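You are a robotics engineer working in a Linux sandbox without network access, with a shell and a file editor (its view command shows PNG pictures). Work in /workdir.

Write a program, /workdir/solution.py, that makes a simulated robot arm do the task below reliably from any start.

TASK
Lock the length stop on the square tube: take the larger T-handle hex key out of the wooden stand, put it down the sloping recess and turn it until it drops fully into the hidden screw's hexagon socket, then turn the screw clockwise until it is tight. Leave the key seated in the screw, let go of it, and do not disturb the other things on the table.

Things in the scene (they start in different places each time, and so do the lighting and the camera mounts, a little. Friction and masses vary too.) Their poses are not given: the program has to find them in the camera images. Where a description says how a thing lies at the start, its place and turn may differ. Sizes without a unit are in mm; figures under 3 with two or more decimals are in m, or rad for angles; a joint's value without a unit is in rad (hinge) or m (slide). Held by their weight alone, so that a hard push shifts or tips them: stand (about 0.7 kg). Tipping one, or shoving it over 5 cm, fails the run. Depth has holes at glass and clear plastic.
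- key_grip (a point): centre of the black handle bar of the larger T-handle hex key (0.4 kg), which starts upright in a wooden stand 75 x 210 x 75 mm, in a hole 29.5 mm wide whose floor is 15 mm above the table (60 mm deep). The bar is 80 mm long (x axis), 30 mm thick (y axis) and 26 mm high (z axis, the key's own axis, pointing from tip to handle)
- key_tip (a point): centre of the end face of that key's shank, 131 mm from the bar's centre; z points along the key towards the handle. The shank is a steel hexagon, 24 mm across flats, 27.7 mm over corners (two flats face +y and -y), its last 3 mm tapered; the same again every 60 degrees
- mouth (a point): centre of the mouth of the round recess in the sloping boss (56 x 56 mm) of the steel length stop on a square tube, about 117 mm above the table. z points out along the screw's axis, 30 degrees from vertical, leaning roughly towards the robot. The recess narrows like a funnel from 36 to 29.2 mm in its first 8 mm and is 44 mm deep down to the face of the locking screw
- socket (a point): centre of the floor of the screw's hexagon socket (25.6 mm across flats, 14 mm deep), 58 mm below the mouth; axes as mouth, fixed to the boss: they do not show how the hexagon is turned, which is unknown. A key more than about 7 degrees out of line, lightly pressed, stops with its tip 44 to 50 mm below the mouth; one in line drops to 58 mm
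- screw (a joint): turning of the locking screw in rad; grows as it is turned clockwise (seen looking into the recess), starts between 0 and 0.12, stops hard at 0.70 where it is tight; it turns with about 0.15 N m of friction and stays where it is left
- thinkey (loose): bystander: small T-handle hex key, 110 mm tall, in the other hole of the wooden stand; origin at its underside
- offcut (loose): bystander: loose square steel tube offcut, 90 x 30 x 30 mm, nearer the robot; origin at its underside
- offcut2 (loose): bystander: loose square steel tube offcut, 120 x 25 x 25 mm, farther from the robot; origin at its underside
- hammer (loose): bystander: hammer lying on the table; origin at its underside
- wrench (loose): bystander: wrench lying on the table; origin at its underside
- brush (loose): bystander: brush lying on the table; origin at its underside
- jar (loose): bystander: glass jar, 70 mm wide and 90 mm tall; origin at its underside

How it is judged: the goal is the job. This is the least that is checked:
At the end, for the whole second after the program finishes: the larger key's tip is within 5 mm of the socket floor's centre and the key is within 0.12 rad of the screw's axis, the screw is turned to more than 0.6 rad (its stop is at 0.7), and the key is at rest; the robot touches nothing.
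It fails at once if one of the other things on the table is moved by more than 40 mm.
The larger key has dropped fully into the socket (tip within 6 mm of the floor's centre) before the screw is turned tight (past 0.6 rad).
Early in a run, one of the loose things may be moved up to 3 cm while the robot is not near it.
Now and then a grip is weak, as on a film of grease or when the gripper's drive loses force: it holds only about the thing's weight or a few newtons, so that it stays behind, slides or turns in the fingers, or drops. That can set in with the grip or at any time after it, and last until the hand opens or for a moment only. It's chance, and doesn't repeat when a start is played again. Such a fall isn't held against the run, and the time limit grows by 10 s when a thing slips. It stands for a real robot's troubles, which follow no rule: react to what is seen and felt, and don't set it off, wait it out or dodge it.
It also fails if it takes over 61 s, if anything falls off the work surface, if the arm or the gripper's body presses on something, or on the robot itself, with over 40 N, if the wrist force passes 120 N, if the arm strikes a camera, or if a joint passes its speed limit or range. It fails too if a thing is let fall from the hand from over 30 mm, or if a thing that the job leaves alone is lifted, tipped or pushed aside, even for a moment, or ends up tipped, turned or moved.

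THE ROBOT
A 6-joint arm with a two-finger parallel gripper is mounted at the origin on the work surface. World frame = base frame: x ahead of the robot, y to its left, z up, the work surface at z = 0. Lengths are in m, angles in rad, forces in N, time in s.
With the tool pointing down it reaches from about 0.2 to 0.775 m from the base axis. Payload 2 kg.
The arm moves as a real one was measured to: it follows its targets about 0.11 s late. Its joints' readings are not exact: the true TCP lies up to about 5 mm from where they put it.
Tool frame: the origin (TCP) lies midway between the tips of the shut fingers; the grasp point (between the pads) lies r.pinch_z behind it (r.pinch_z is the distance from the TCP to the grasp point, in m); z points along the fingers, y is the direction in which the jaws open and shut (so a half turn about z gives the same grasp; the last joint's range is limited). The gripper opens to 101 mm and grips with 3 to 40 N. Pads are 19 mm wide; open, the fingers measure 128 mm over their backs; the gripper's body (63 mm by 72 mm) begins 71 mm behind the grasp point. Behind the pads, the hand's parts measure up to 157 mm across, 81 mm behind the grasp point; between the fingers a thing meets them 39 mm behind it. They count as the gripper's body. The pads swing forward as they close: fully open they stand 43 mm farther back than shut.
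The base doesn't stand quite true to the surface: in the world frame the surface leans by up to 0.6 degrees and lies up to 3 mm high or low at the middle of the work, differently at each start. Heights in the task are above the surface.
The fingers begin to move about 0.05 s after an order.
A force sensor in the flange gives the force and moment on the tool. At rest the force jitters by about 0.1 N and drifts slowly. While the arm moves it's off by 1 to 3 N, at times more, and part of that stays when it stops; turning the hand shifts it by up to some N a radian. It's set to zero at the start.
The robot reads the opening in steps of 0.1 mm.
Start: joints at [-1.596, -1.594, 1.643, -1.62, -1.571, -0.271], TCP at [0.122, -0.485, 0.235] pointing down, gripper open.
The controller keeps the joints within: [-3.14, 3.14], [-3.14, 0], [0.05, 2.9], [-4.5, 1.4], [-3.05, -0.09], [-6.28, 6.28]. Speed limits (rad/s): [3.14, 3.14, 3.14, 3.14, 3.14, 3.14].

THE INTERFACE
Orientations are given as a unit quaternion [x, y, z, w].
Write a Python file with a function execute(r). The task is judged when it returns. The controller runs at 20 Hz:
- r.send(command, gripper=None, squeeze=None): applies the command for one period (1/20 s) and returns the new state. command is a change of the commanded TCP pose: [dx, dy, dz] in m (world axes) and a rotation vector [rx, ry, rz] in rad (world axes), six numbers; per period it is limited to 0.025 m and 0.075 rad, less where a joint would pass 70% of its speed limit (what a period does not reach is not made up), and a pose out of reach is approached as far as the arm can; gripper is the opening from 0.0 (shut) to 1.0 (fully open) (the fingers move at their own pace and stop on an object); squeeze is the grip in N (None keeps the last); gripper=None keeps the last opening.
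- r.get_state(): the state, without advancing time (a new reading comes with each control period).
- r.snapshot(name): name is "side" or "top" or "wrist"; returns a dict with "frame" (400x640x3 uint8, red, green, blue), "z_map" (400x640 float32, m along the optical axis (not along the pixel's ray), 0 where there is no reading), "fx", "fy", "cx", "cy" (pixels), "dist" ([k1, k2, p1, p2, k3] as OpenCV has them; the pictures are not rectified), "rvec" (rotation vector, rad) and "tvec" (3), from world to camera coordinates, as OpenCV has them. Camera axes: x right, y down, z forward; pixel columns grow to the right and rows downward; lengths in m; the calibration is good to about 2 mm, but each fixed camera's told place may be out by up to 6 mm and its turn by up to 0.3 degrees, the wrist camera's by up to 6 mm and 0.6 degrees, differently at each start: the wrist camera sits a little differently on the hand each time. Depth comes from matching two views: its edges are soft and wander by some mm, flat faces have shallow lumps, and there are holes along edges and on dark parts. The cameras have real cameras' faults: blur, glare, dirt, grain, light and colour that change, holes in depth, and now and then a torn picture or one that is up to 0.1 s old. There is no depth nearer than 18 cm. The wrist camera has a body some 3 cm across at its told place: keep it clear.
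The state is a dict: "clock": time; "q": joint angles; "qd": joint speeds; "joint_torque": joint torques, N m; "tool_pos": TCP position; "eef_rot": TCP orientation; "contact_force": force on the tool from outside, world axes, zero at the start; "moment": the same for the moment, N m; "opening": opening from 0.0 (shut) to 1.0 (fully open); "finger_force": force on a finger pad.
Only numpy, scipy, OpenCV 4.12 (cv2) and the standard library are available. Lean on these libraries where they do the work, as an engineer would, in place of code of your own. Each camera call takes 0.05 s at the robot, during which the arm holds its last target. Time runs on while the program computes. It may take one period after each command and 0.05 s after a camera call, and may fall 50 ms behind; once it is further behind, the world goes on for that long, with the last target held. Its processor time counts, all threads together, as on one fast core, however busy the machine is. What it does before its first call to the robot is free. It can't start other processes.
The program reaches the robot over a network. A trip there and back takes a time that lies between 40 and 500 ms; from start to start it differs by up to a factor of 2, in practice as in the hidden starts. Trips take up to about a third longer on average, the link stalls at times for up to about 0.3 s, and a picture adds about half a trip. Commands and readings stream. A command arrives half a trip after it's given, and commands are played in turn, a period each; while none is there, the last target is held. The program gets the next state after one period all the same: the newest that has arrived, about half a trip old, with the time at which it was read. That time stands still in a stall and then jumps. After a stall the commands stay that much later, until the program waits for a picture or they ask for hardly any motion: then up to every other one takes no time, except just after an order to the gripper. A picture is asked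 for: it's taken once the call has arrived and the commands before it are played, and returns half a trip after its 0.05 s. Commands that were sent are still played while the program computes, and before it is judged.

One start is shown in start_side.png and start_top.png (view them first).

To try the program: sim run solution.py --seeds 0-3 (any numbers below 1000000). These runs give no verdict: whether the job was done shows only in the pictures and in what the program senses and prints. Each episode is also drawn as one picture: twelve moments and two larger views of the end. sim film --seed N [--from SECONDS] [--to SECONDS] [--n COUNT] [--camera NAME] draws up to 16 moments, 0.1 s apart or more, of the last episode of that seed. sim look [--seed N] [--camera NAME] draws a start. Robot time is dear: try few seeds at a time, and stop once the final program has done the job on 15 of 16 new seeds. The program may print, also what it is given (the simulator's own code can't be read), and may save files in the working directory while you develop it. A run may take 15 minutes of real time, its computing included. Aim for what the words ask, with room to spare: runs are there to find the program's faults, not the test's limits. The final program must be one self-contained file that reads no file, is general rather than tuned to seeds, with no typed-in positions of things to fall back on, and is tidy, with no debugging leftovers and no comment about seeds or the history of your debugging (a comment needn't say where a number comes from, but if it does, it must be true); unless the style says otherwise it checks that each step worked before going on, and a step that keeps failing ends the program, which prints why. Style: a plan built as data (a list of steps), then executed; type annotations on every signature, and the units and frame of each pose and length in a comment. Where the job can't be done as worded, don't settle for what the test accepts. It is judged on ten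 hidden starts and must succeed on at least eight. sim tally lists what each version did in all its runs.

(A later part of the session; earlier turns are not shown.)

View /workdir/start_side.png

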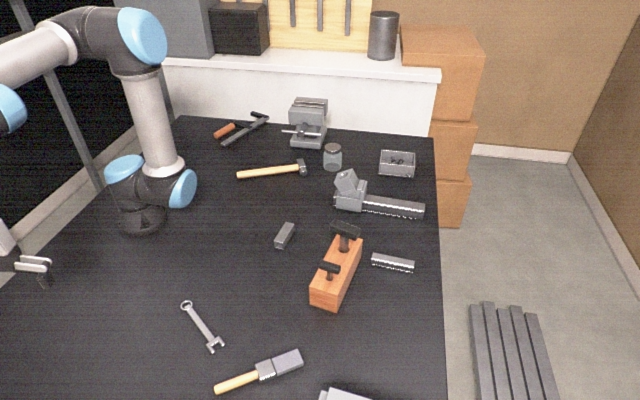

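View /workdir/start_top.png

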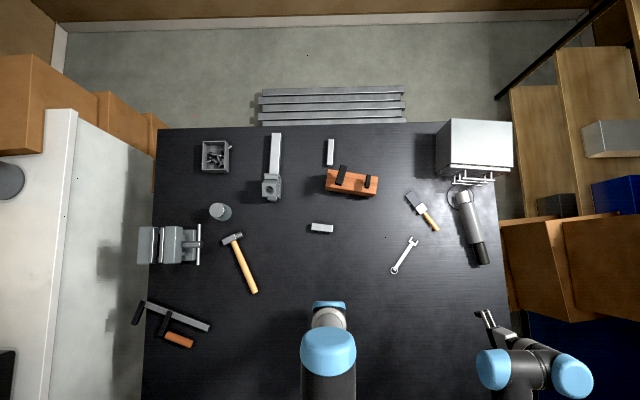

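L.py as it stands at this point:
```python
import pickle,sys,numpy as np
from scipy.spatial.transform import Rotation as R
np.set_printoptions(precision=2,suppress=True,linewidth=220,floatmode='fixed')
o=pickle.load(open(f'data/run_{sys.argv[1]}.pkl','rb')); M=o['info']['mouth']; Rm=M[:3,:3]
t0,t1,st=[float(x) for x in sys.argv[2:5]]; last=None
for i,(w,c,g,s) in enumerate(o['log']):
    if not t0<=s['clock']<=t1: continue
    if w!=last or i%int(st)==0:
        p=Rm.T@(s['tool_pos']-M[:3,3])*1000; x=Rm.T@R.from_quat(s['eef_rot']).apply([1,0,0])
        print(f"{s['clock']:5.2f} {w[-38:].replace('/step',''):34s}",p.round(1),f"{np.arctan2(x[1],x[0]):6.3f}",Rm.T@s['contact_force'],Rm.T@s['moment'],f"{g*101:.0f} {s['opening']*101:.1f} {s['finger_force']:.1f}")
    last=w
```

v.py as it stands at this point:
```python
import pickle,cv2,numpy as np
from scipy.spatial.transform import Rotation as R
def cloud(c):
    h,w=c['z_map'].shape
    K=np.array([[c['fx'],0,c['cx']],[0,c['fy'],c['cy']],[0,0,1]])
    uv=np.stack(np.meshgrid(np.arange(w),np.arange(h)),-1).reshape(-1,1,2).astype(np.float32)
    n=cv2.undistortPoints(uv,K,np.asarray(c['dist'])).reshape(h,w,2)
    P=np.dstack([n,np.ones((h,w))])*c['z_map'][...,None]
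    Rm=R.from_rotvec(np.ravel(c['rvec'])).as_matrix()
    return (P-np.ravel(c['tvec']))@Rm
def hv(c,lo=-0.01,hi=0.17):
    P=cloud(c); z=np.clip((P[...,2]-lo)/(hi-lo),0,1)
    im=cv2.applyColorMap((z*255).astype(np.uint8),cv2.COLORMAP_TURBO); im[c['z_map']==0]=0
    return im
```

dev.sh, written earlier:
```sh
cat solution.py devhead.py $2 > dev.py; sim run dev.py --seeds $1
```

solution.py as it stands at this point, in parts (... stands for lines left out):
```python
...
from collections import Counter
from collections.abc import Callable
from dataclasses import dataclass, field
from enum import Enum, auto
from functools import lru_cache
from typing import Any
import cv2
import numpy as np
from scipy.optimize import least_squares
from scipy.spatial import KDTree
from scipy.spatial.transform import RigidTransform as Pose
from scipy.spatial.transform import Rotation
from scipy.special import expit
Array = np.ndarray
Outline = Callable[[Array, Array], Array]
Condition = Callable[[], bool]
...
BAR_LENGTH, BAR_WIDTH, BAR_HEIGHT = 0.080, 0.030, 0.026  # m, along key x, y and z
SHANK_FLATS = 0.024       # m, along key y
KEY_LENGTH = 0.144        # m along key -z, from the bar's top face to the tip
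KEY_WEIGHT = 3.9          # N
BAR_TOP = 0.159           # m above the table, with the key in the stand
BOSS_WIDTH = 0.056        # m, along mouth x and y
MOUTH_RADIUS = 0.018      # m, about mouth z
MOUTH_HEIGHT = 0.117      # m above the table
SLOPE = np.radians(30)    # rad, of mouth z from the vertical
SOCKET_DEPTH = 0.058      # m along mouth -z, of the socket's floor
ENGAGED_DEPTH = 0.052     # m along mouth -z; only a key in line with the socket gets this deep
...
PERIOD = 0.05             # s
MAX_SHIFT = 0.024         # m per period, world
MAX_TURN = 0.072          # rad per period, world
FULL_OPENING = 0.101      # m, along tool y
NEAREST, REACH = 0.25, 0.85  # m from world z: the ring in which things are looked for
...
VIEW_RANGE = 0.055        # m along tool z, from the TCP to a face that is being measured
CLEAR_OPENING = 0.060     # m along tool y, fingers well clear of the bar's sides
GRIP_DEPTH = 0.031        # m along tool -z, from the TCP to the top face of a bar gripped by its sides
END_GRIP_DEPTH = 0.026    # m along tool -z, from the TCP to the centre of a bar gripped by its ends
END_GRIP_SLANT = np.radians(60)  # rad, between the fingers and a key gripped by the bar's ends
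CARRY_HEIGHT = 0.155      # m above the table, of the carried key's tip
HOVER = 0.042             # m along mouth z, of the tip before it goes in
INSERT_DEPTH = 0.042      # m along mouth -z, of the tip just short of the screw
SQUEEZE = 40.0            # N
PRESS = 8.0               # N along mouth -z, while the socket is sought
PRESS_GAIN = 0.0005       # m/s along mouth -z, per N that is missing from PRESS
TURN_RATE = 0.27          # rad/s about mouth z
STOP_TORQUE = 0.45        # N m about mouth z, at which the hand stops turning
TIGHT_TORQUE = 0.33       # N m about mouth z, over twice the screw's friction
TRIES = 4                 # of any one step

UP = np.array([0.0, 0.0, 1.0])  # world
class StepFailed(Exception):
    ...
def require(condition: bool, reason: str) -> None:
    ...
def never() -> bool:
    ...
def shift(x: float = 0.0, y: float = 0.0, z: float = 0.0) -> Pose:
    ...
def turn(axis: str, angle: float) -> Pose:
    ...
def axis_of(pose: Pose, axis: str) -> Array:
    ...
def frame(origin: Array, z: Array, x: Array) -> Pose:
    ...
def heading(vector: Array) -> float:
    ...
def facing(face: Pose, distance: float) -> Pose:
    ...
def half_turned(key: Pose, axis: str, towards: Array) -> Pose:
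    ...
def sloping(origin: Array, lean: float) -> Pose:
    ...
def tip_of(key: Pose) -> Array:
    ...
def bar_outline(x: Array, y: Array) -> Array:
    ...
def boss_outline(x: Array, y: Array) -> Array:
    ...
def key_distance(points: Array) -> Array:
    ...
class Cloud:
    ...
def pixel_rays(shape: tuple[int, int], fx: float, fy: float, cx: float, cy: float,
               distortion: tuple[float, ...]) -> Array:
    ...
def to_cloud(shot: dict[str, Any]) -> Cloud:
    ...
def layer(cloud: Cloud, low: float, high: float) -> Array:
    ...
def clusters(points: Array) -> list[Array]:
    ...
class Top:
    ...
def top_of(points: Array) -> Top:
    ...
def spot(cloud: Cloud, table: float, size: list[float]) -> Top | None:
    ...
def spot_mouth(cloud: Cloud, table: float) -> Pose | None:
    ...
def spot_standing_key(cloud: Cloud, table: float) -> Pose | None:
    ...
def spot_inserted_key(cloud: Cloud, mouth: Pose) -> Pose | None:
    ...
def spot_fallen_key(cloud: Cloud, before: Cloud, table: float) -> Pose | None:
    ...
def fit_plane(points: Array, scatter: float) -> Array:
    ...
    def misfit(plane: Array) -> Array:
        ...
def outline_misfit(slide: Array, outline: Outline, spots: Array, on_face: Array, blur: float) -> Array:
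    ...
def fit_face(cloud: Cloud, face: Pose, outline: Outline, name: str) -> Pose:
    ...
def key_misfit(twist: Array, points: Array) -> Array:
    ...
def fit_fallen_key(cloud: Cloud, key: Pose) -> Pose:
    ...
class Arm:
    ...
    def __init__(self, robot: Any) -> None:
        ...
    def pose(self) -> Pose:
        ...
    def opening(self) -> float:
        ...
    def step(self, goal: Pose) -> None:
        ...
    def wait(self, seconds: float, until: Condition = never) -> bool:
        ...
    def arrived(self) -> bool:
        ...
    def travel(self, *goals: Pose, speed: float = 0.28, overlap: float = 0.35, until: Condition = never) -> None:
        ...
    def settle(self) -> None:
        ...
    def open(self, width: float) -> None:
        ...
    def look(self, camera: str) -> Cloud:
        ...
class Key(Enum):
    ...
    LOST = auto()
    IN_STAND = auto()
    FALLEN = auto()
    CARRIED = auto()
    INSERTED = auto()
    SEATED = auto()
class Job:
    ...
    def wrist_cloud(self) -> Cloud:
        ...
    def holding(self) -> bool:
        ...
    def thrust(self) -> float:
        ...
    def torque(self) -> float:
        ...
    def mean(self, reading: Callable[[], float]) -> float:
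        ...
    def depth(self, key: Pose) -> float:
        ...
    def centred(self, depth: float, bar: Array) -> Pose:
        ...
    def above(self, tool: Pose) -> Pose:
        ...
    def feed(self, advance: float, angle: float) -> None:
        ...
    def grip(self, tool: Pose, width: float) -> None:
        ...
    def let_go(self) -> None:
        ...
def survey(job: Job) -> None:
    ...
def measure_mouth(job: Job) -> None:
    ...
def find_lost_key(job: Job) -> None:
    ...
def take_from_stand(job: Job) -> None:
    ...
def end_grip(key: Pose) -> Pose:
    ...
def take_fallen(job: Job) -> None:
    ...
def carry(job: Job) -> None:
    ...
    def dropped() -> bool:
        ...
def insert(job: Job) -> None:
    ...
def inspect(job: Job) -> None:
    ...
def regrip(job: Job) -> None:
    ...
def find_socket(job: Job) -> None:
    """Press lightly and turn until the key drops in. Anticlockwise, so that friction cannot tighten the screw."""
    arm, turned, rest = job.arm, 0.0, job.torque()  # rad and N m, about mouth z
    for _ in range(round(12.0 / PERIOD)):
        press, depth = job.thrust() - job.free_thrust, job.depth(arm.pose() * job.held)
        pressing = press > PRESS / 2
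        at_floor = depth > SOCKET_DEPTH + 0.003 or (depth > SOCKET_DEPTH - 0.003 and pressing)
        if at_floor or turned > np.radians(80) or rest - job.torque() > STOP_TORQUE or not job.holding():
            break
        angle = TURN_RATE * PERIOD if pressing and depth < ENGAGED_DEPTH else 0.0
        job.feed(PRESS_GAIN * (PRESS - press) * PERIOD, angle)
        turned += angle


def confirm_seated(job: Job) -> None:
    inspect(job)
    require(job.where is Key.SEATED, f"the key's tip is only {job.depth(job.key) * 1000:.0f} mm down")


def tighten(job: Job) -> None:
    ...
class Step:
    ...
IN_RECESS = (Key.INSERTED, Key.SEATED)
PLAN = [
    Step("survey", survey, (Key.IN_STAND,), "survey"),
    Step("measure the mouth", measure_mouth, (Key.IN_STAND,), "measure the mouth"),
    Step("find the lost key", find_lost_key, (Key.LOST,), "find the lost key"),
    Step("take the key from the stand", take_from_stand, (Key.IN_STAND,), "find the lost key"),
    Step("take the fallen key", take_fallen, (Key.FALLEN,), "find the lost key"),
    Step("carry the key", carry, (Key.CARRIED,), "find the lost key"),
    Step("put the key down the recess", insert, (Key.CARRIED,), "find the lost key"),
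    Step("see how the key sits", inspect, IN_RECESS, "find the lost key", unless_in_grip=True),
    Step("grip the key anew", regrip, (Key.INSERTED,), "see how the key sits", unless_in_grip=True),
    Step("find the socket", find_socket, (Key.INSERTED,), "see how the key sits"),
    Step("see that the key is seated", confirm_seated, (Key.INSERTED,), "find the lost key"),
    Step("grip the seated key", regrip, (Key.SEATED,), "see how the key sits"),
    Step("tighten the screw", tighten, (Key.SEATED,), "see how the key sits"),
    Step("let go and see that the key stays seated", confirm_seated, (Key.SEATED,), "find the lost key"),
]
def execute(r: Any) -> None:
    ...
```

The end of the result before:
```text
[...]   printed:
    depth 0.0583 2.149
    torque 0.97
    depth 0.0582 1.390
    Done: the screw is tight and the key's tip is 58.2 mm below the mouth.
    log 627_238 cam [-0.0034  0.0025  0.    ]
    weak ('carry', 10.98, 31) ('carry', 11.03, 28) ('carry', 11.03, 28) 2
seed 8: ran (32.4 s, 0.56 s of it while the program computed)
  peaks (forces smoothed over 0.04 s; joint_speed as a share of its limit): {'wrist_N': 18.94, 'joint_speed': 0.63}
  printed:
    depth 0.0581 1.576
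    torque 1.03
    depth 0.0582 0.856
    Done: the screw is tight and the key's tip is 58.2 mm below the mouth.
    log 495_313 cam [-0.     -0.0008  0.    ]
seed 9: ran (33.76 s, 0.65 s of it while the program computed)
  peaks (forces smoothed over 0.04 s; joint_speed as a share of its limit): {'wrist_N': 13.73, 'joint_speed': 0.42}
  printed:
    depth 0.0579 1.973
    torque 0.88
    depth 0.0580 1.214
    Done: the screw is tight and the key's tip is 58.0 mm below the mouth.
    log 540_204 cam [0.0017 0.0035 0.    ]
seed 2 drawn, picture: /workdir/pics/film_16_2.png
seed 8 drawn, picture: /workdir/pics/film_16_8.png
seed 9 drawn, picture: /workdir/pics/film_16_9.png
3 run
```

```bash
cd /workdir; python3 L.py 627_238 10.3 12 2; python3 L.py 627_238 17 31 3
```

```text
10.34 take_from_stand/grip/settle/wait   [-77.20 326.90 -32.90] -0.020 [3.03 1.21 1.66] [-0.02  0.01  0.03] 60 60.0 0.0
10.38 take_from_stand/grip/wait          [-76.90 326.90 -33.40] -0.020 [3.14 1.19 1.96] [-0.03  0.01  0.04] 0 60.0 0.0
10.49 take_from_stand/grip/wait          [-76.90 326.90 -33.70] -0.021 [3.23 2.00 1.46] [-0.03  0.03  0.04] 0 58.8 0.0
10.59 take_from_stand/grip/wait          [-76.80 326.90 -33.70] -0.021 [2.92 1.85 1.74] [-0.03  0.02  0.03] 0 46.5 0.0
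10.69 take_from_stand/grip/wait          [-76.80 326.90 -33.70] -0.021 [2.69 1.74 1.76] [-0.03  0.01  0.05] 0 33.8 0.0
10.78 take_from_stand/grip/wait          [-77.10 326.80 -33.50] -0.021 [1.72 1.17 4.34] [-0.32 -0.08 -0.13] 0 29.1 36.3
10.83 carry/travel                       [-77.10 326.80 -33.50] -0.021 [1.86 1.44 4.19] [-0.31 -0.06 -0.13] 0 29.1 36.3
10.88 carry/travel                       [-77.10 326.80 -33.50] -0.021 [1.98 1.64 4.13] [-0.31 -0.06 -0.13] 0 29.1 36.3
10.98 carry/travel                       [-77.00 326.80 -33.10] -0.021 [ 4.25  1.94 -1.02] [-0.09  0.01 -0.01] 0 29.2 31.5
11.08 carry/travel                       [-79.00 326.80 -29.30] -0.021 [ 5.79  1.50 -4.10] [-0.06  0.11  0.02] 0 28.7 42.3
11.18 carry/travel                       [-84.10 326.90 -20.40] -0.021 [ 5.43  1.92 -2.41] [-0.03  0.02  0.03] 0 28.7 40.3
11.29 carry/travel                       [-92.50 326.90  -6.00] -0.021 [ 5.59  1.15 -1.91] [-0.03 -0.00  0.03] 0 28.7 40.3
11.38 carry/travel                       [-101.20  326.90    8.80] -0.021 [ 5.51  3.15 -2.77] [-0.04  0.00  0.03] 0 28.7 40.3
11.47 carry/travel                       [-110.60  326.90   24.90] -0.021 [ 4.48  1.53 -1.84] [-0.03  0.00  0.02] 0 28.7 40.3
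11.59 carry/travel                       [-122.70  326.90   45.70] -0.021 [ 4.48  0.67 -2.69] [-0.03  0.01  0.03] 0 28.7 40.3
11.68 carry/travel                       [-130.50  326.90   59.10] -0.021 [ 6.51  2.44 -1.80] [-0.04  0.01  0.04] 0 28.7 40.3
11.78 carry/travel                       [-138.70  326.90   73.50] -0.021 [ 3.97  1.21 -1.12] [-0.03 -0.01  0.04] 0 28.7 40.3
11.89 carry/travel                       [-146.20  326.90   86.40] -0.021 [ 4.42  1.97 -0.93] [-0.04  0.01  0.04] 0 28.7 40.3
11.97 carry/travel                       [-149.20  326.90   91.60] -0.021 [ 3.63  0.90 -0.59] [-0.03  0.00  0.04] 0 28.7 40.3
17.04 find_socket/feed                   [ 0.50 -0.00 69.80]  1.571 [3.41 2.22 2.88] [ 0.13 -2.02  0.04] 0 28.7 41.0
17.08 find_socket/feed                   [ 0.50 -0.00 69.70]  1.571 [3.65 1.77 4.09] [ 0.16 -2.08  0.05] 0 28.7 41.1
17.19 find_socket/feed                   [ 0.30 -0.10 69.60]  1.572 [4.47 2.29 7.26] [ 0.22 -2.37  0.03] 0 28.7 41.5
17.39 find_socket/feed                   [ 0.10 -0.20 69.50]  1.614 [3.39 1.48 8.45] [ 0.17 -1.99  0.02] 0 28.7 41.6
17.53 find_socket/feed                   [-0.00 -0.20 69.50]  1.652 [2.49 0.96 7.21] [ 0.12 -1.72  0.01] 0 28.7 41.5
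17.69 find_socket/feed                   [ 0.00 -0.20 69.60]  1.694 [1.90 1.56 5.70] [ 0.05 -1.54  0.02] 0 28.7 41.3
17.83 find_socket/feed                   [ 0.00 -0.20 69.70]  1.733 [1.99 0.91 4.61] [ 0.03 -1.51  0.02] 0 28.7 41.2
17.98 find_socket/feed                   [ 0.10 -0.10 69.70]  1.771 [2.22 1.15 4.66] [ 0.06 -1.55  0.02] 0 28.7 41.2
18.13 find_socket/feed                   [ 0.20 -0.10 69.70]  1.814 [2.01 0.36 4.38] [ 0.09 -1.61  0.00] 0 28.7 41.1
18.28 find_socket/feed                   [ 0.10 -0.10 69.60]  1.854 [1.65 0.31 5.12] [ 0.11 -1.64 -0.00] 0 28.7 41.2
18.44 find_socket/feed                   [ 0.10 -0.10 69.60]  1.897 [2.06 0.71 5.37] [ 0.12 -1.57  0.01] 0 28.7 41.2
18.59 find_socket/feed                   [ 0.10 -0.10 69.50]  1.937 [2.70 0.58 3.97] [ 0.21 -1.57 -0.01] 0 28.7 41.1
18.73 find_socket/feed                   [ 0.10 -0.00 69.40]  1.976 [1.99 0.37 3.53] [ 0.22 -1.52  0.00] 0 28.7 41.1
18.89 find_socket/feed                   [ 0.20  0.00 69.20]  2.019 [2.18 0.28 2.59] [ 0.27 -1.65  0.01] 0 28.7 41.0
18.97 find_socket/feed                   [ 0.40  0.00 69.00]  2.039 [ 1.95 -0.94 -1.87] [-0.10 -1.35  0.02] 0 28.7 40.5
19.19 find_socket/feed                   [ 0.60  0.10 68.60]  2.099 [ 1.74 -0.34 -2.11] [-0.05 -1.50  0.01] 0 28.7 40.4
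19.34 find_socket/feed                   [ 0.60  0.10 68.30]  2.110 [ 1.30 -0.00 -1.90] [-0.03 -1.53  0.02] 0 28.7 40.4
19.48 find_socket/feed                   [ 0.60  0.10 67.80]  2.111 [ 1.70 -0.37 -2.37] [-0.04 -1.51  0.01] 0 28.7 40.4
19.63 find_socket/feed                   [ 0.60  0.10 67.30]  2.111 [ 1.76  0.01 -1.69] [-0.04 -1.50  0.02] 0 28.7 40.4
19.79 find_socket/feed                   [ 0.60  0.10 66.70]  2.111 [ 1.61 -0.21 -1.71] [-0.05 -1.51  0.01] 0 28.7 40.4
19.94 find_socket/feed                   [ 0.60  0.10 66.10]  2.111 [ 1.78 -0.64 -2.30] [-0.05 -1.50  0.02] 0 28.7 40.4
20.09 find_socket/feed                   [ 0.60  0.10 65.50]  2.111 [ 2.14  0.03 -2.20] [-0.05 -1.50  0.01] 0 28.7 40.4
20.23 find_socket/feed                   [ 0.60  0.10 65.00]  2.111 [ 2.17 -0.52 -2.50] [-0.06 -1.49  0.00] 0 28.7 40.4
20.39 find_socket/feed                   [ 0.60  0.10 64.40]  2.111 [ 2.36 -0.07 -2.43] [-0.07 -1.49  0.02] 0 28.7 40.4
20.54 find_socket/feed                   [ 0.60  0.10 63.80]  2.111 [ 1.89  0.27 -2.79] [-0.08 -1.50  0.02] 0 28.7 40.4
20.69 find_socket/feed                   [ 0.60  0.10 63.30]  2.111 [ 1.96 -0.10 -2.70] [-0.06 -1.48  0.02] 0 28.7 40.4
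20.84 find_socket/feed                   [ 0.60  0.10 62.70]  2.111 [ 2.01  0.47 -2.15] [-0.07 -1.48  0.02] 0 28.7 40.4
20.99 find_socket/feed                   [ 0.60  0.10 62.10]  2.111 [ 2.16  0.00 -2.21] [-0.06 -1.49  0.02] 0 28.7 40.4
21.14 find_socket/feed                   [ 0.60  0.10 61.50]  2.111 [ 2.01 -0.62 -2.14] [-0.06 -1.49  0.01] 0 28.7 40.4
21.29 find_socket/feed                   [ 0.60  0.10 60.90]  2.111 [ 2.02 -0.51 -1.96] [-0.06 -1.48  0.02] 0 28.7 40.4
21.44 find_socket/feed                   [ 0.60  0.10 60.40]  2.111 [ 1.98 -0.19 -2.37] [-0.06 -1.49  0.02] 0 28.7 40.4
21.58 find_socket/feed                   [ 0.60  0.10 59.80]  2.111 [ 1.98 -0.02 -1.86] [-0.07 -1.50  0.02] 0 28.7 40.4
21.73 find_socket/feed                   [ 0.60  0.10 59.30]  2.111 [ 1.52 -0.14 -1.47] [-0.06 -1.50  0.02] 0 28.7 40.4
21.88 find_socket/feed                   [ 0.40  0.00 58.90]  2.111 [2.15 1.70 4.08] [ 0.27 -1.96  0.03] 0 28.7 41.1
22.02 find_socket/feed                   [ 0.20 -0.10 58.80]  2.111 [ 3.70  2.88 10.76] [ 0.68 -2.61  0.04] 0 28.7 41.9
22.18 find_socket/feed                   [ 0.00 -0.20 58.70]  2.111 [ 5.53  2.94 17.83] [ 1.11 -3.28  0.01] 0 28.7 42.7
22.34 find_socket/feed                   [ 0.10 -0.30 58.80]  2.111 [ 3.52  2.05 11.44] [ 0.68 -2.62  0.03] 0 28.7 42.0
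22.48 find_socket/feed                   [ 0.30 -0.10 59.00]  2.111 [2.07 1.31 1.34] [ 0.10 -1.78  0.04] 0 28.7 40.8
22.64 find_socket/feed                   [ 0.50  0.00 59.10]  2.111 [ 1.56  1.14 -2.19] [-0.08 -1.50  0.05] 0 28.7 40.4
22.77 find_socket/feed                   [ 0.50  0.10 59.00]  2.111 [1.94 1.84 1.18] [ 0.10 -1.72  0.04] 0 28.7 40.8
22.93 find_socket/feed                   [ 0.30 -0.00 58.80]  2.111 [3.42 2.47 8.61] [ 0.60 -2.40  0.04] 0 28.7 41.6
23.08 find_socket/feed                   [ 0.10 -0.10 58.80]  2.111 [ 3.77  2.30 10.47] [ 0.67 -2.51  0.03] 0 28.7 41.9
23.23 find_socket/feed                   [ 0.30 -0.10 58.90]  2.111 [2.91 1.69 7.03] [ 0.45 -2.20  0.03] 0 28.7 41.4
23.39 find_socket/feed                   [ 0.40 -0.00 59.00]  2.111 [2.35 0.80 2.81] [ 0.15 -1.80  0.02] 0 28.7 40.9
23.54 find_socket/feed                   [ 0.40 -0.00 59.00]  2.111 [2.17 1.08 2.76] [ 0.10 -1.75  0.02] 0 28.7 40.9
23.68 find_socket/feed                   [ 0.30 -0.00 58.90]  2.111 [2.53 1.04 5.07] [ 0.25 -1.96  0.02] 0 28.7 41.2
23.83 find_socket/feed                   [ 0.30 -0.00 58.80]  2.111 [2.93 1.84 7.26] [ 0.42 -2.15  0.04] 0 28.7 41.4
23.98 find_socket/feed                   [ 0.30 -0.10 58.90]  2.111 [2.97 1.89 6.96] [ 0.40 -2.11  0.03] 0 28.7 41.4
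24.14 find_socket/feed                   [ 0.30 -0.10 58.90]  2.111 [2.21 1.23 5.09] [ 0.27 -1.95  0.04] 0 28.7 41.1
24.24 find_socket/feed                   [ 0.40 -0.10 58.90]  2.111 [2.11 1.00 4.32] [ 0.21 -1.88  0.03] 0 28.7 41.1
24.44 find_socket/feed                   [ 0.30 -0.00 58.90]  2.111 [2.14 1.32 4.88] [ 0.25 -1.95  0.03] 0 28.7 41.1
24.57 find_socket/feed                   [ 0.30 -0.00 58.90]  2.111 [2.19 1.49 5.93] [ 0.30 -2.02  0.02] 0 28.7 41.2
24.73 find_socket/feed                   [ 0.30 -0.10 58.90]  2.111 [2.48 1.77 6.05] [ 0.35 -2.06  0.03] 0 28.7 41.3
24.88 find_socket/feed                   [ 0.30 -0.10 58.90]  2.111 [2.22 1.37 5.61] [ 0.30 -2.00  0.03] 0 28.7 41.2
25.04 find_socket/feed                   [ 0.30 -0.00 58.90]  2.111 [2.00 1.21 5.00] [ 0.25 -1.94  0.03] 0 28.7 41.1
25.18 find_socket/feed                   [ 0.30 -0.10 58.90]  2.111 [2.33 1.49 4.74] [ 0.25 -1.94  0.04] 0 28.7 41.1
25.34 find_socket/feed                   [ 0.30 -0.00 58.90]  2.111 [2.19 1.76 5.36] [ 0.29 -2.00  0.02] 0 28.7 41.2
25.48 find_socket/feed                   [ 0.30 -0.10 58.90]  2.111 [2.54 1.67 5.96] [ 0.32 -2.05  0.03] 0 28.7 41.2
25.64 find_socket/feed                   [ 0.30 -0.10 58.90]  2.111 [2.45 1.64 5.90] [ 0.32 -2.04  0.02] 0 28.7 41.2
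25.79 find_socket/feed                   [ 0.30 -0.00 58.90]  2.111 [2.36 1.61 5.28] [ 0.27 -1.95  0.03] 0 28.7 41.2
25.93 find_socket/feed                   [ 0.30 -0.00 58.90]  2.111 [1.92 1.54 4.87] [ 0.25 -1.94  0.03] 0 28.7 41.1
26.08 find_socket/feed                   [ 0.30 -0.00 58.90]  2.111 [2.07 1.81 5.38] [ 0.27 -1.98  0.03] 0 28.7 41.1
26.23 find_socket/feed                   [ 0.30 -0.10 58.90]  2.111 [2.05 1.92 5.91] [ 0.32 -2.03  0.04] 0 28.7 41.2
26.37 find_socket/feed                   [ 0.30 -0.10 58.90]  2.111 [2.45 1.86 5.56] [ 0.32 -2.04  0.04] 0 28.7 41.2
26.53 find_socket/feed                   [ 0.30 -0.00 58.90]  2.111 [2.24 1.63 5.48] [ 0.30 -2.01  0.04] 0 28.7 41.2
26.69 find_socket/feed                   [ 0.30 -0.00 58.90]  2.111 [2.05 1.80 5.25] [ 0.27 -1.96  0.04] 0 28.7 41.2
26.84 find_socket/feed                   [ 0.30 -0.10 58.90]  2.111 [2.09 2.06 5.11] [ 0.27 -1.97  0.04] 0 28.7 41.2
26.99 find_socket/feed                   [ 0.30 -0.10 58.90]  2.111 [2.51 1.87 5.69] [ 0.30 -2.00  0.04] 0 28.7 41.2
27.14 find_socket/feed                   [ 0.30 -0.00 58.90]  2.111 [2.43 1.97 5.52] [ 0.31 -2.03  0.03] 0 28.7 41.2
27.28 find_socket/feed                   [ 0.30 -0.10 58.90]  2.111 [2.35 1.84 5.42] [ 0.30 -2.01  0.03] 0 28.7 41.2
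27.44 find_socket/feed                   [ 0.30 -0.00 58.90]  2.111 [2.36 2.14 5.24] [ 0.28 -1.98  0.05] 0 28.7 41.2
27.58 find_socket/feed                   [ 0.30 -0.00 58.90]  2.111 [2.41 2.03 5.19] [ 0.29 -1.99  0.04] 0 28.7 41.2
27.74 find_socket/feed                   [ 0.30 -0.00 58.90]  2.111 [2.19 1.91 5.80] [ 0.31 -2.03  0.03] 0 28.7 41.2
27.89 find_socket/feed                   [ 0.30 -0.00 58.90]  2.111 [2.09 2.11 5.78] [ 0.32 -2.03  0.04] 0 28.7 41.2
28.04 find_socket/feed                   [ 0.30 -0.10 58.90]  2.111 [2.11 2.10 5.25] [ 0.29 -1.99  0.05] 0 28.7 41.2
28.18 find_socket/feed                   [ 0.30 -0.00 58.90]  2.111 [2.07 1.93 5.13] [ 0.30 -1.98  0.04] 0 28.7 41.2
28.34 find_socket/feed                   [ 0.30 -0.00 58.90]  2.111 [2.12 2.07 5.62] [ 0.30 -2.02  0.04] 0 28.7 41.2
28.49 find_socket/feed                   [ 0.30 -0.00 58.90]  2.111 [2.49 1.96 5.67] [ 0.31 -2.03  0.03] 0 28.7 41.2
28.54 m_seated/inspect/let_go/open/wait  [ 0.30 -0.00 58.90]  2.111 [2.07 1.92 5.47] [ 0.31 -2.02  0.04] 60 28.7 41.2
28.64 m_seated/inspect/let_go/open/wait  [ 0.30 -0.10 58.90]  2.111 [1.42 1.40 0.08] [ 0.01 -1.70  0.04] 60 29.5 17.6
28.78 m_seated/inspect/let_go/open/wait  [ 0.00  0.00 58.90]  2.111 [-0.83  1.31  1.68] [ 0.01 -0.94  0.03] 60 46.5 0.0
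28.94 firm_seated/inspect/let_go/travel  [ 0.00  0.00 58.90]  2.111 [-0.48  1.20  1.66] [ 0.02 -0.92  0.04] 101 60.0 0.0
29.08 firm_seated/inspect/let_go/travel  [ 0.20  0.10 59.70]  2.111 [-0.88  1.60  0.11] [ 0.02 -0.93  0.04] 101 65.0 0.0
29.23 firm_seated/inspect/let_go/travel  [ 0.30  0.20 73.50]  2.111 [-0.22  1.60  1.07] [ 0.03 -0.89  0.02] 101 82.8 0.0
29.39 firm_seated/inspect/let_go/travel  [ -0.10  -0.10 105.30]  2.111 [-1.30  0.86  0.85] [ 0.00 -0.89  0.02] 101 98.4 0.0
29.48 confirm_seated/inspect/travel      [ -0.30  -0.20 119.10]  2.111 [-1.27  0.43  1.36] [ 0.01 -0.90  0.02] 101 101.0 0.0
29.53 confirm_seated/inspect/travel      [ -0.40  -0.20 125.20]  2.111 [-0.55 -0.28  1.76] [ 0.01 -0.88  0.01] 101 101.0 0.0
29.69 confirm_seated/inspect/travel      [ -0.00  -0.00 130.20]  2.111 [-0.06  0.16  0.42] [ 0.02 -0.89  0.02] 101 101.0 0.0
29.84 confirm_seated/inspect/travel      [  0.00   0.00 136.90]  2.111 [1.07 1.07 0.53] [ 0.02 -0.88  0.03] 101 101.0 0.0
29.89 pect/wrist_cloud/look/settle/wait  [ -0.00  -0.00 139.40]  2.111 [1.28 0.91 0.72] [ 0.01 -0.88  0.02] 101 101.0 0.0
29.99 pect/wrist_cloud/look/settle/wait  [ -0.10  -0.10 143.00]  2.111 [0.06 1.37 1.44] [ 0.01 -0.88  0.02] 101 101.0 0.0
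30.04 ted/inspect/wrist_cloud/look/wait  [ -0.10  -0.10 143.70]  2.111 [0.23 0.88 1.14] [ 0.01 -0.88  0.02] 101 101.0 0.0
30.13 ted/inspect/wrist_cloud/look/wait  [ -0.10  -0.00 144.00]  2.111 [-0.27  0.57  0.66] [ 0.01 -0.87  0.03] 101 101.0 0.0
30.48 regrip/grip/travel                 [  0.00   0.00 144.00]  2.111 [-0.04  0.45  0.85] [ 0.02 -0.88  0.02] 60 101.0 0.0
30.57 regrip/grip/travel                 [ -0.00   0.00 144.00]  2.111 [-0.13  0.34  0.77] [-0.01 -0.85  0.02] 60 100.6 0.0
30.63 regrip/grip/travel                 [ -0.10  -0.00 143.20]  2.111 [0.51 0.78 1.73] [ 0.01 -0.88  0.03] 60 96.7 0.0
30.63 regrip/grip/travel                 [ -0.10  -0.00 143.20]  2.111 [0.51 0.78 1.73] [ 0.01 -0.88  0.03] 60 96.7 0.0
```

```bash
cd /workdir; python3 - <<'E'
s=open('solution.py').read()
old=s[s.index("    arm, turned, rest = job.arm, 0.0"):s.index("def confirm_seated")]
new='''    arm, rest = job.arm, job.torque()
    turned, engaged, on_floor = 0.0, ENGAGED_DEPTH, 0.0  # rad about mouth z, m along mouth -z, s
    for _ in range(round(12.0 / PERIOD)):
        press, depth = job.thrust() - job.free_thrust, job.depth(arm.pose() * job.held)
        pressing = press > PRESS / 2
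        if pressing:  # A key that has slid forward in the fingers meets the screw, and drops, early.
            engaged = min(engaged, depth + 0.007)
        on_floor = on_floor + PERIOD if pressing and depth > engaged else 0.0
        spent = turned > np.radians(80) or depth > SOCKET_DEPTH + 0.004 or rest - job.torque() > STOP_TORQUE
        if on_floor > 0.25 or spent or not job.holding():
            break
        angle = TURN_RATE * PERIOD if pressing and depth <= engaged else 0.0
        job.feed(PRESS_GAIN * (PRESS - press) * PERIOD, angle)
        turned += angle


'''
s=s.replace(old,new).replace("PRESS_GAIN = 0.0005 ","PRESS_GAIN = 0.0004 ")
open('solution.py','w').write(s)
E
cat > drop.py <<'E'
_send=_Rec.send
def _dropsend(s,c,gripper=None,squeeze=None):
    n=sum(1 for l in s.log if l[0].startswith('carry'))
    if not hasattr(s,'at'): s.at=np.random.default_rng().integers(24,36); s.done=0; print('drop at',s.at)
    if n>=s.at and s.done<6: s.done+=1; gripper=0.42
    st=s.r.send(c,gripper,squeeze); s.log.append((s.who(),np.array(c),gripper,st)); return st
_Rec.send=_dropsend
E
bash dev.sh 10-11 drop.py
```

```text
seed 10: ran (32.33 s, 0.97 s of it while the program computed)
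  peaks (forces smoothed over 0.04 s; joint_speed as a share of its limit): {'wrist_N': 4.51, 'joint_speed': 0.7}
  printed:
    drop at 25
    12.1 s, carry the key: the key has left the fingers
    20.3 s, take the fallen key: too little of the fallen key has depth
    22.6 s, find the lost key: the key is not to be seen
    23.6 s, find the lost key: the key is not to be seen
    24.7 s, find the lost key: the key is not to be seen
    28.3 s, take the fallen key: the key lies where the hand cannot get at it
    30.9 s, find the lost key: the key is not to be seen
    Giving up: 'find the lost key' failed 4 times.
    log 604_067 cam [-0.0024 -0.0033  0.    ]
    weak ('carry', 11.63, 0) ('carry', 11.78, 0) ('carry', 11.88, 0) 6
seed 11: ran (49.41 s, 0.61 s of it while the program computed)
  peaks (forces smoothed over 0.04 s; joint_speed as a share of its limit): {'wrist_N': 20.87, 'joint_speed': 0.68}
  printed:
    drop at 29
    12.2 s, carry the key: the key has left the fingers
    depth 0.0477 1.572
    depth 0.0581 1.856
    torque 1.04
    depth 0.0582 1.146
    Done: the screw is tight and the key's tip is 58.2 mm below the mouth.
    log 520_140 cam [-0.0039  0.0037  0.    ]
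    weak ('carry', 12.04, 0) ('carry', 12.13, 0) ('carry', 12.23, 0) 5
seed 10 drawn, picture: /workdir/pics/film_18_10.png
seed 11 drawn, picture: /workdir/pics/film_18_11.png
2 run
```

View /workdir/pics/film_18_10.png

View /workdir/pics/film_18_11.png

```bash
cd /workdir; cat > W.py <<'E'
from v import *
import sys
o=pickle.load(open(f'data/run_{sys.argv[1]}.pkl','rb')); T=[]
for i,(w,n,c,s) in enumerate(o['shots']):
    print(i,w,n,s['clock'])
    if len(sys.argv)>2 and str(i) not in sys.argv[2:]: continue
    a,b=c['frame'][...,::-1].copy(),hv(c)
    if n=='top': a,b=[cv2.resize(x[110:260,210:450],(640,400),interpolation=cv2.INTER_NEAREST) for x in (a,b)]
    T.append(np.hstack([a,b]))
cv2.imwrite('m.png',np.vstack(T))
E
python3 W.py 604_067 4 5 6 9
```

View /workdir/m.png

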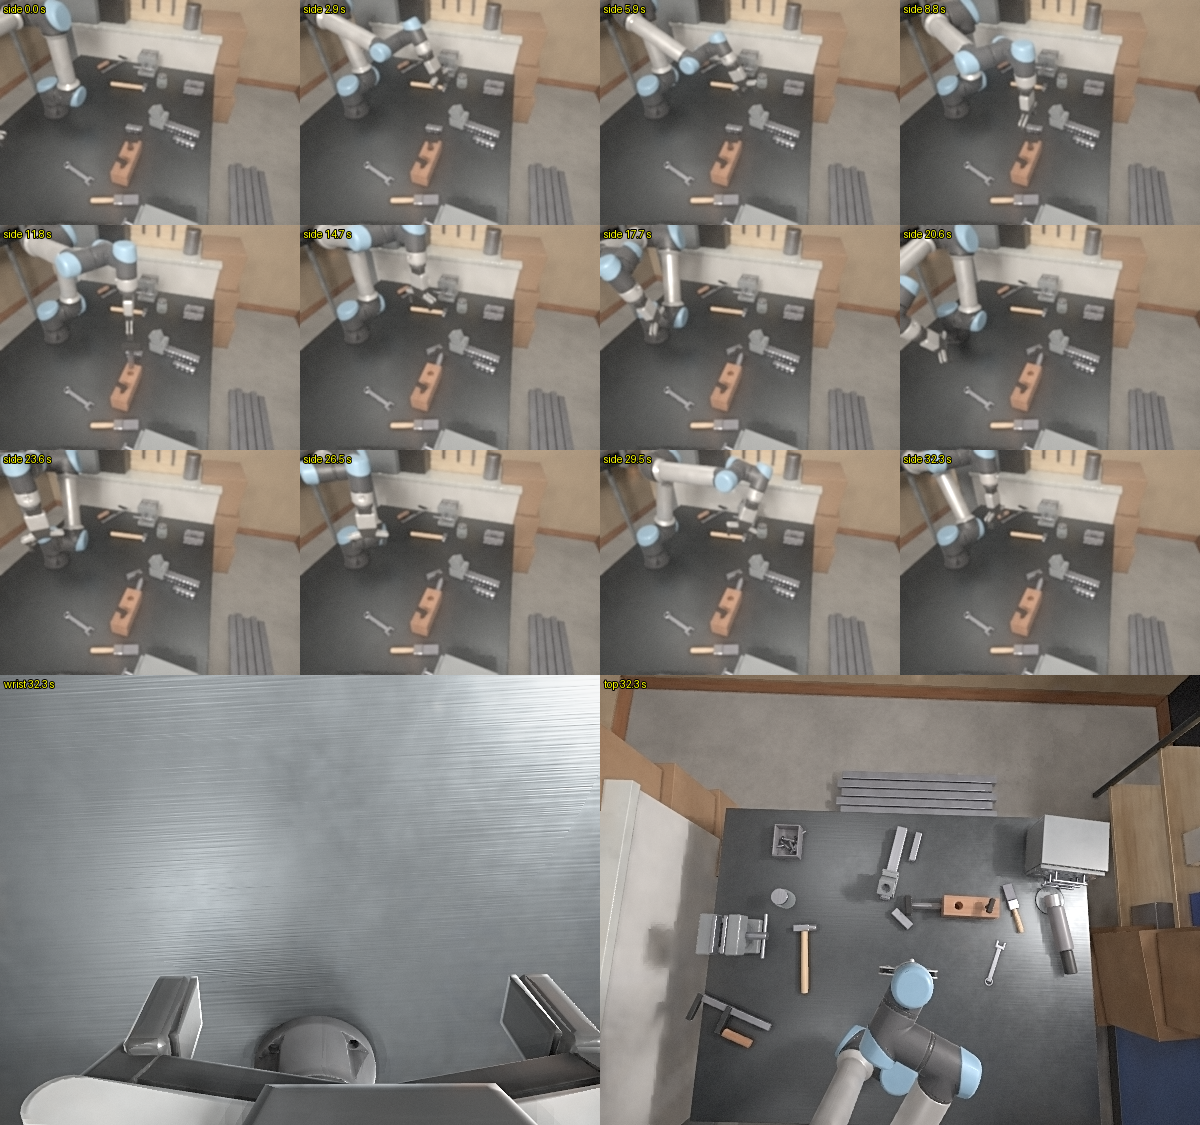

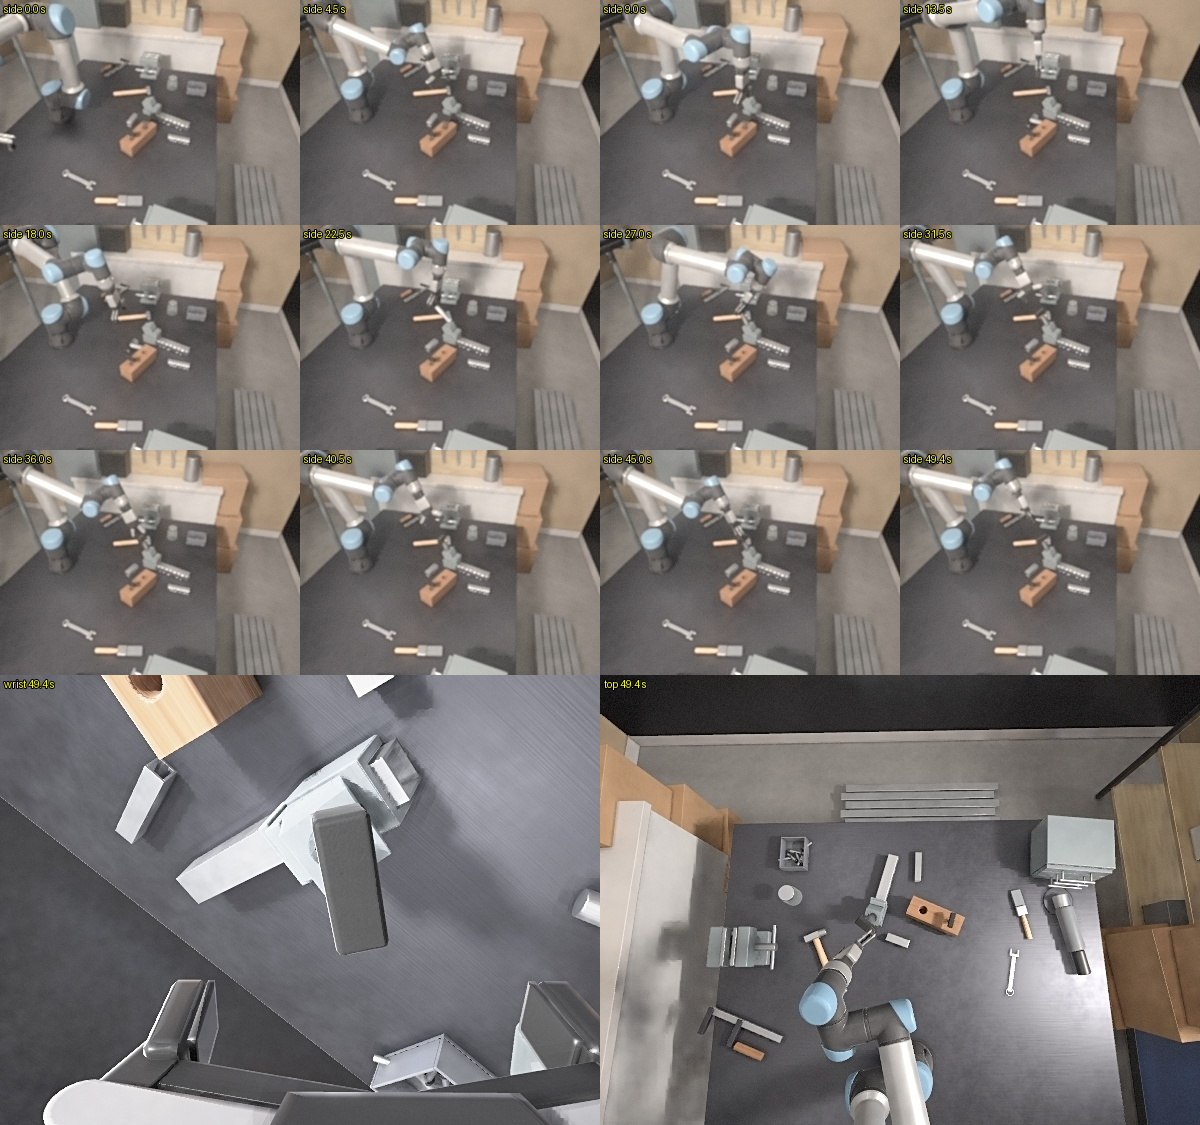

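```text
0 survey/look top 0.25
1 measure_mouth/look wrist 3.6083
2 measure_mouth/look wrist 6.1667
3 take_from_stand/wrist_cloud/look wrist 8.575
4 find_lost_key/look top 16.775
5 take_fallen/wrist_cloud/look wrist 20.2667
6 find_lost_key/look top 22.5583
7 find_lost_key/look top 23.625
8 find_lost_key/look top 24.7
9 find_lost_key/look top 25.7417
10 take_fallen/wrist_cloud/look wrist 28.3333
11 find_lost_key/look top 30.8917
```

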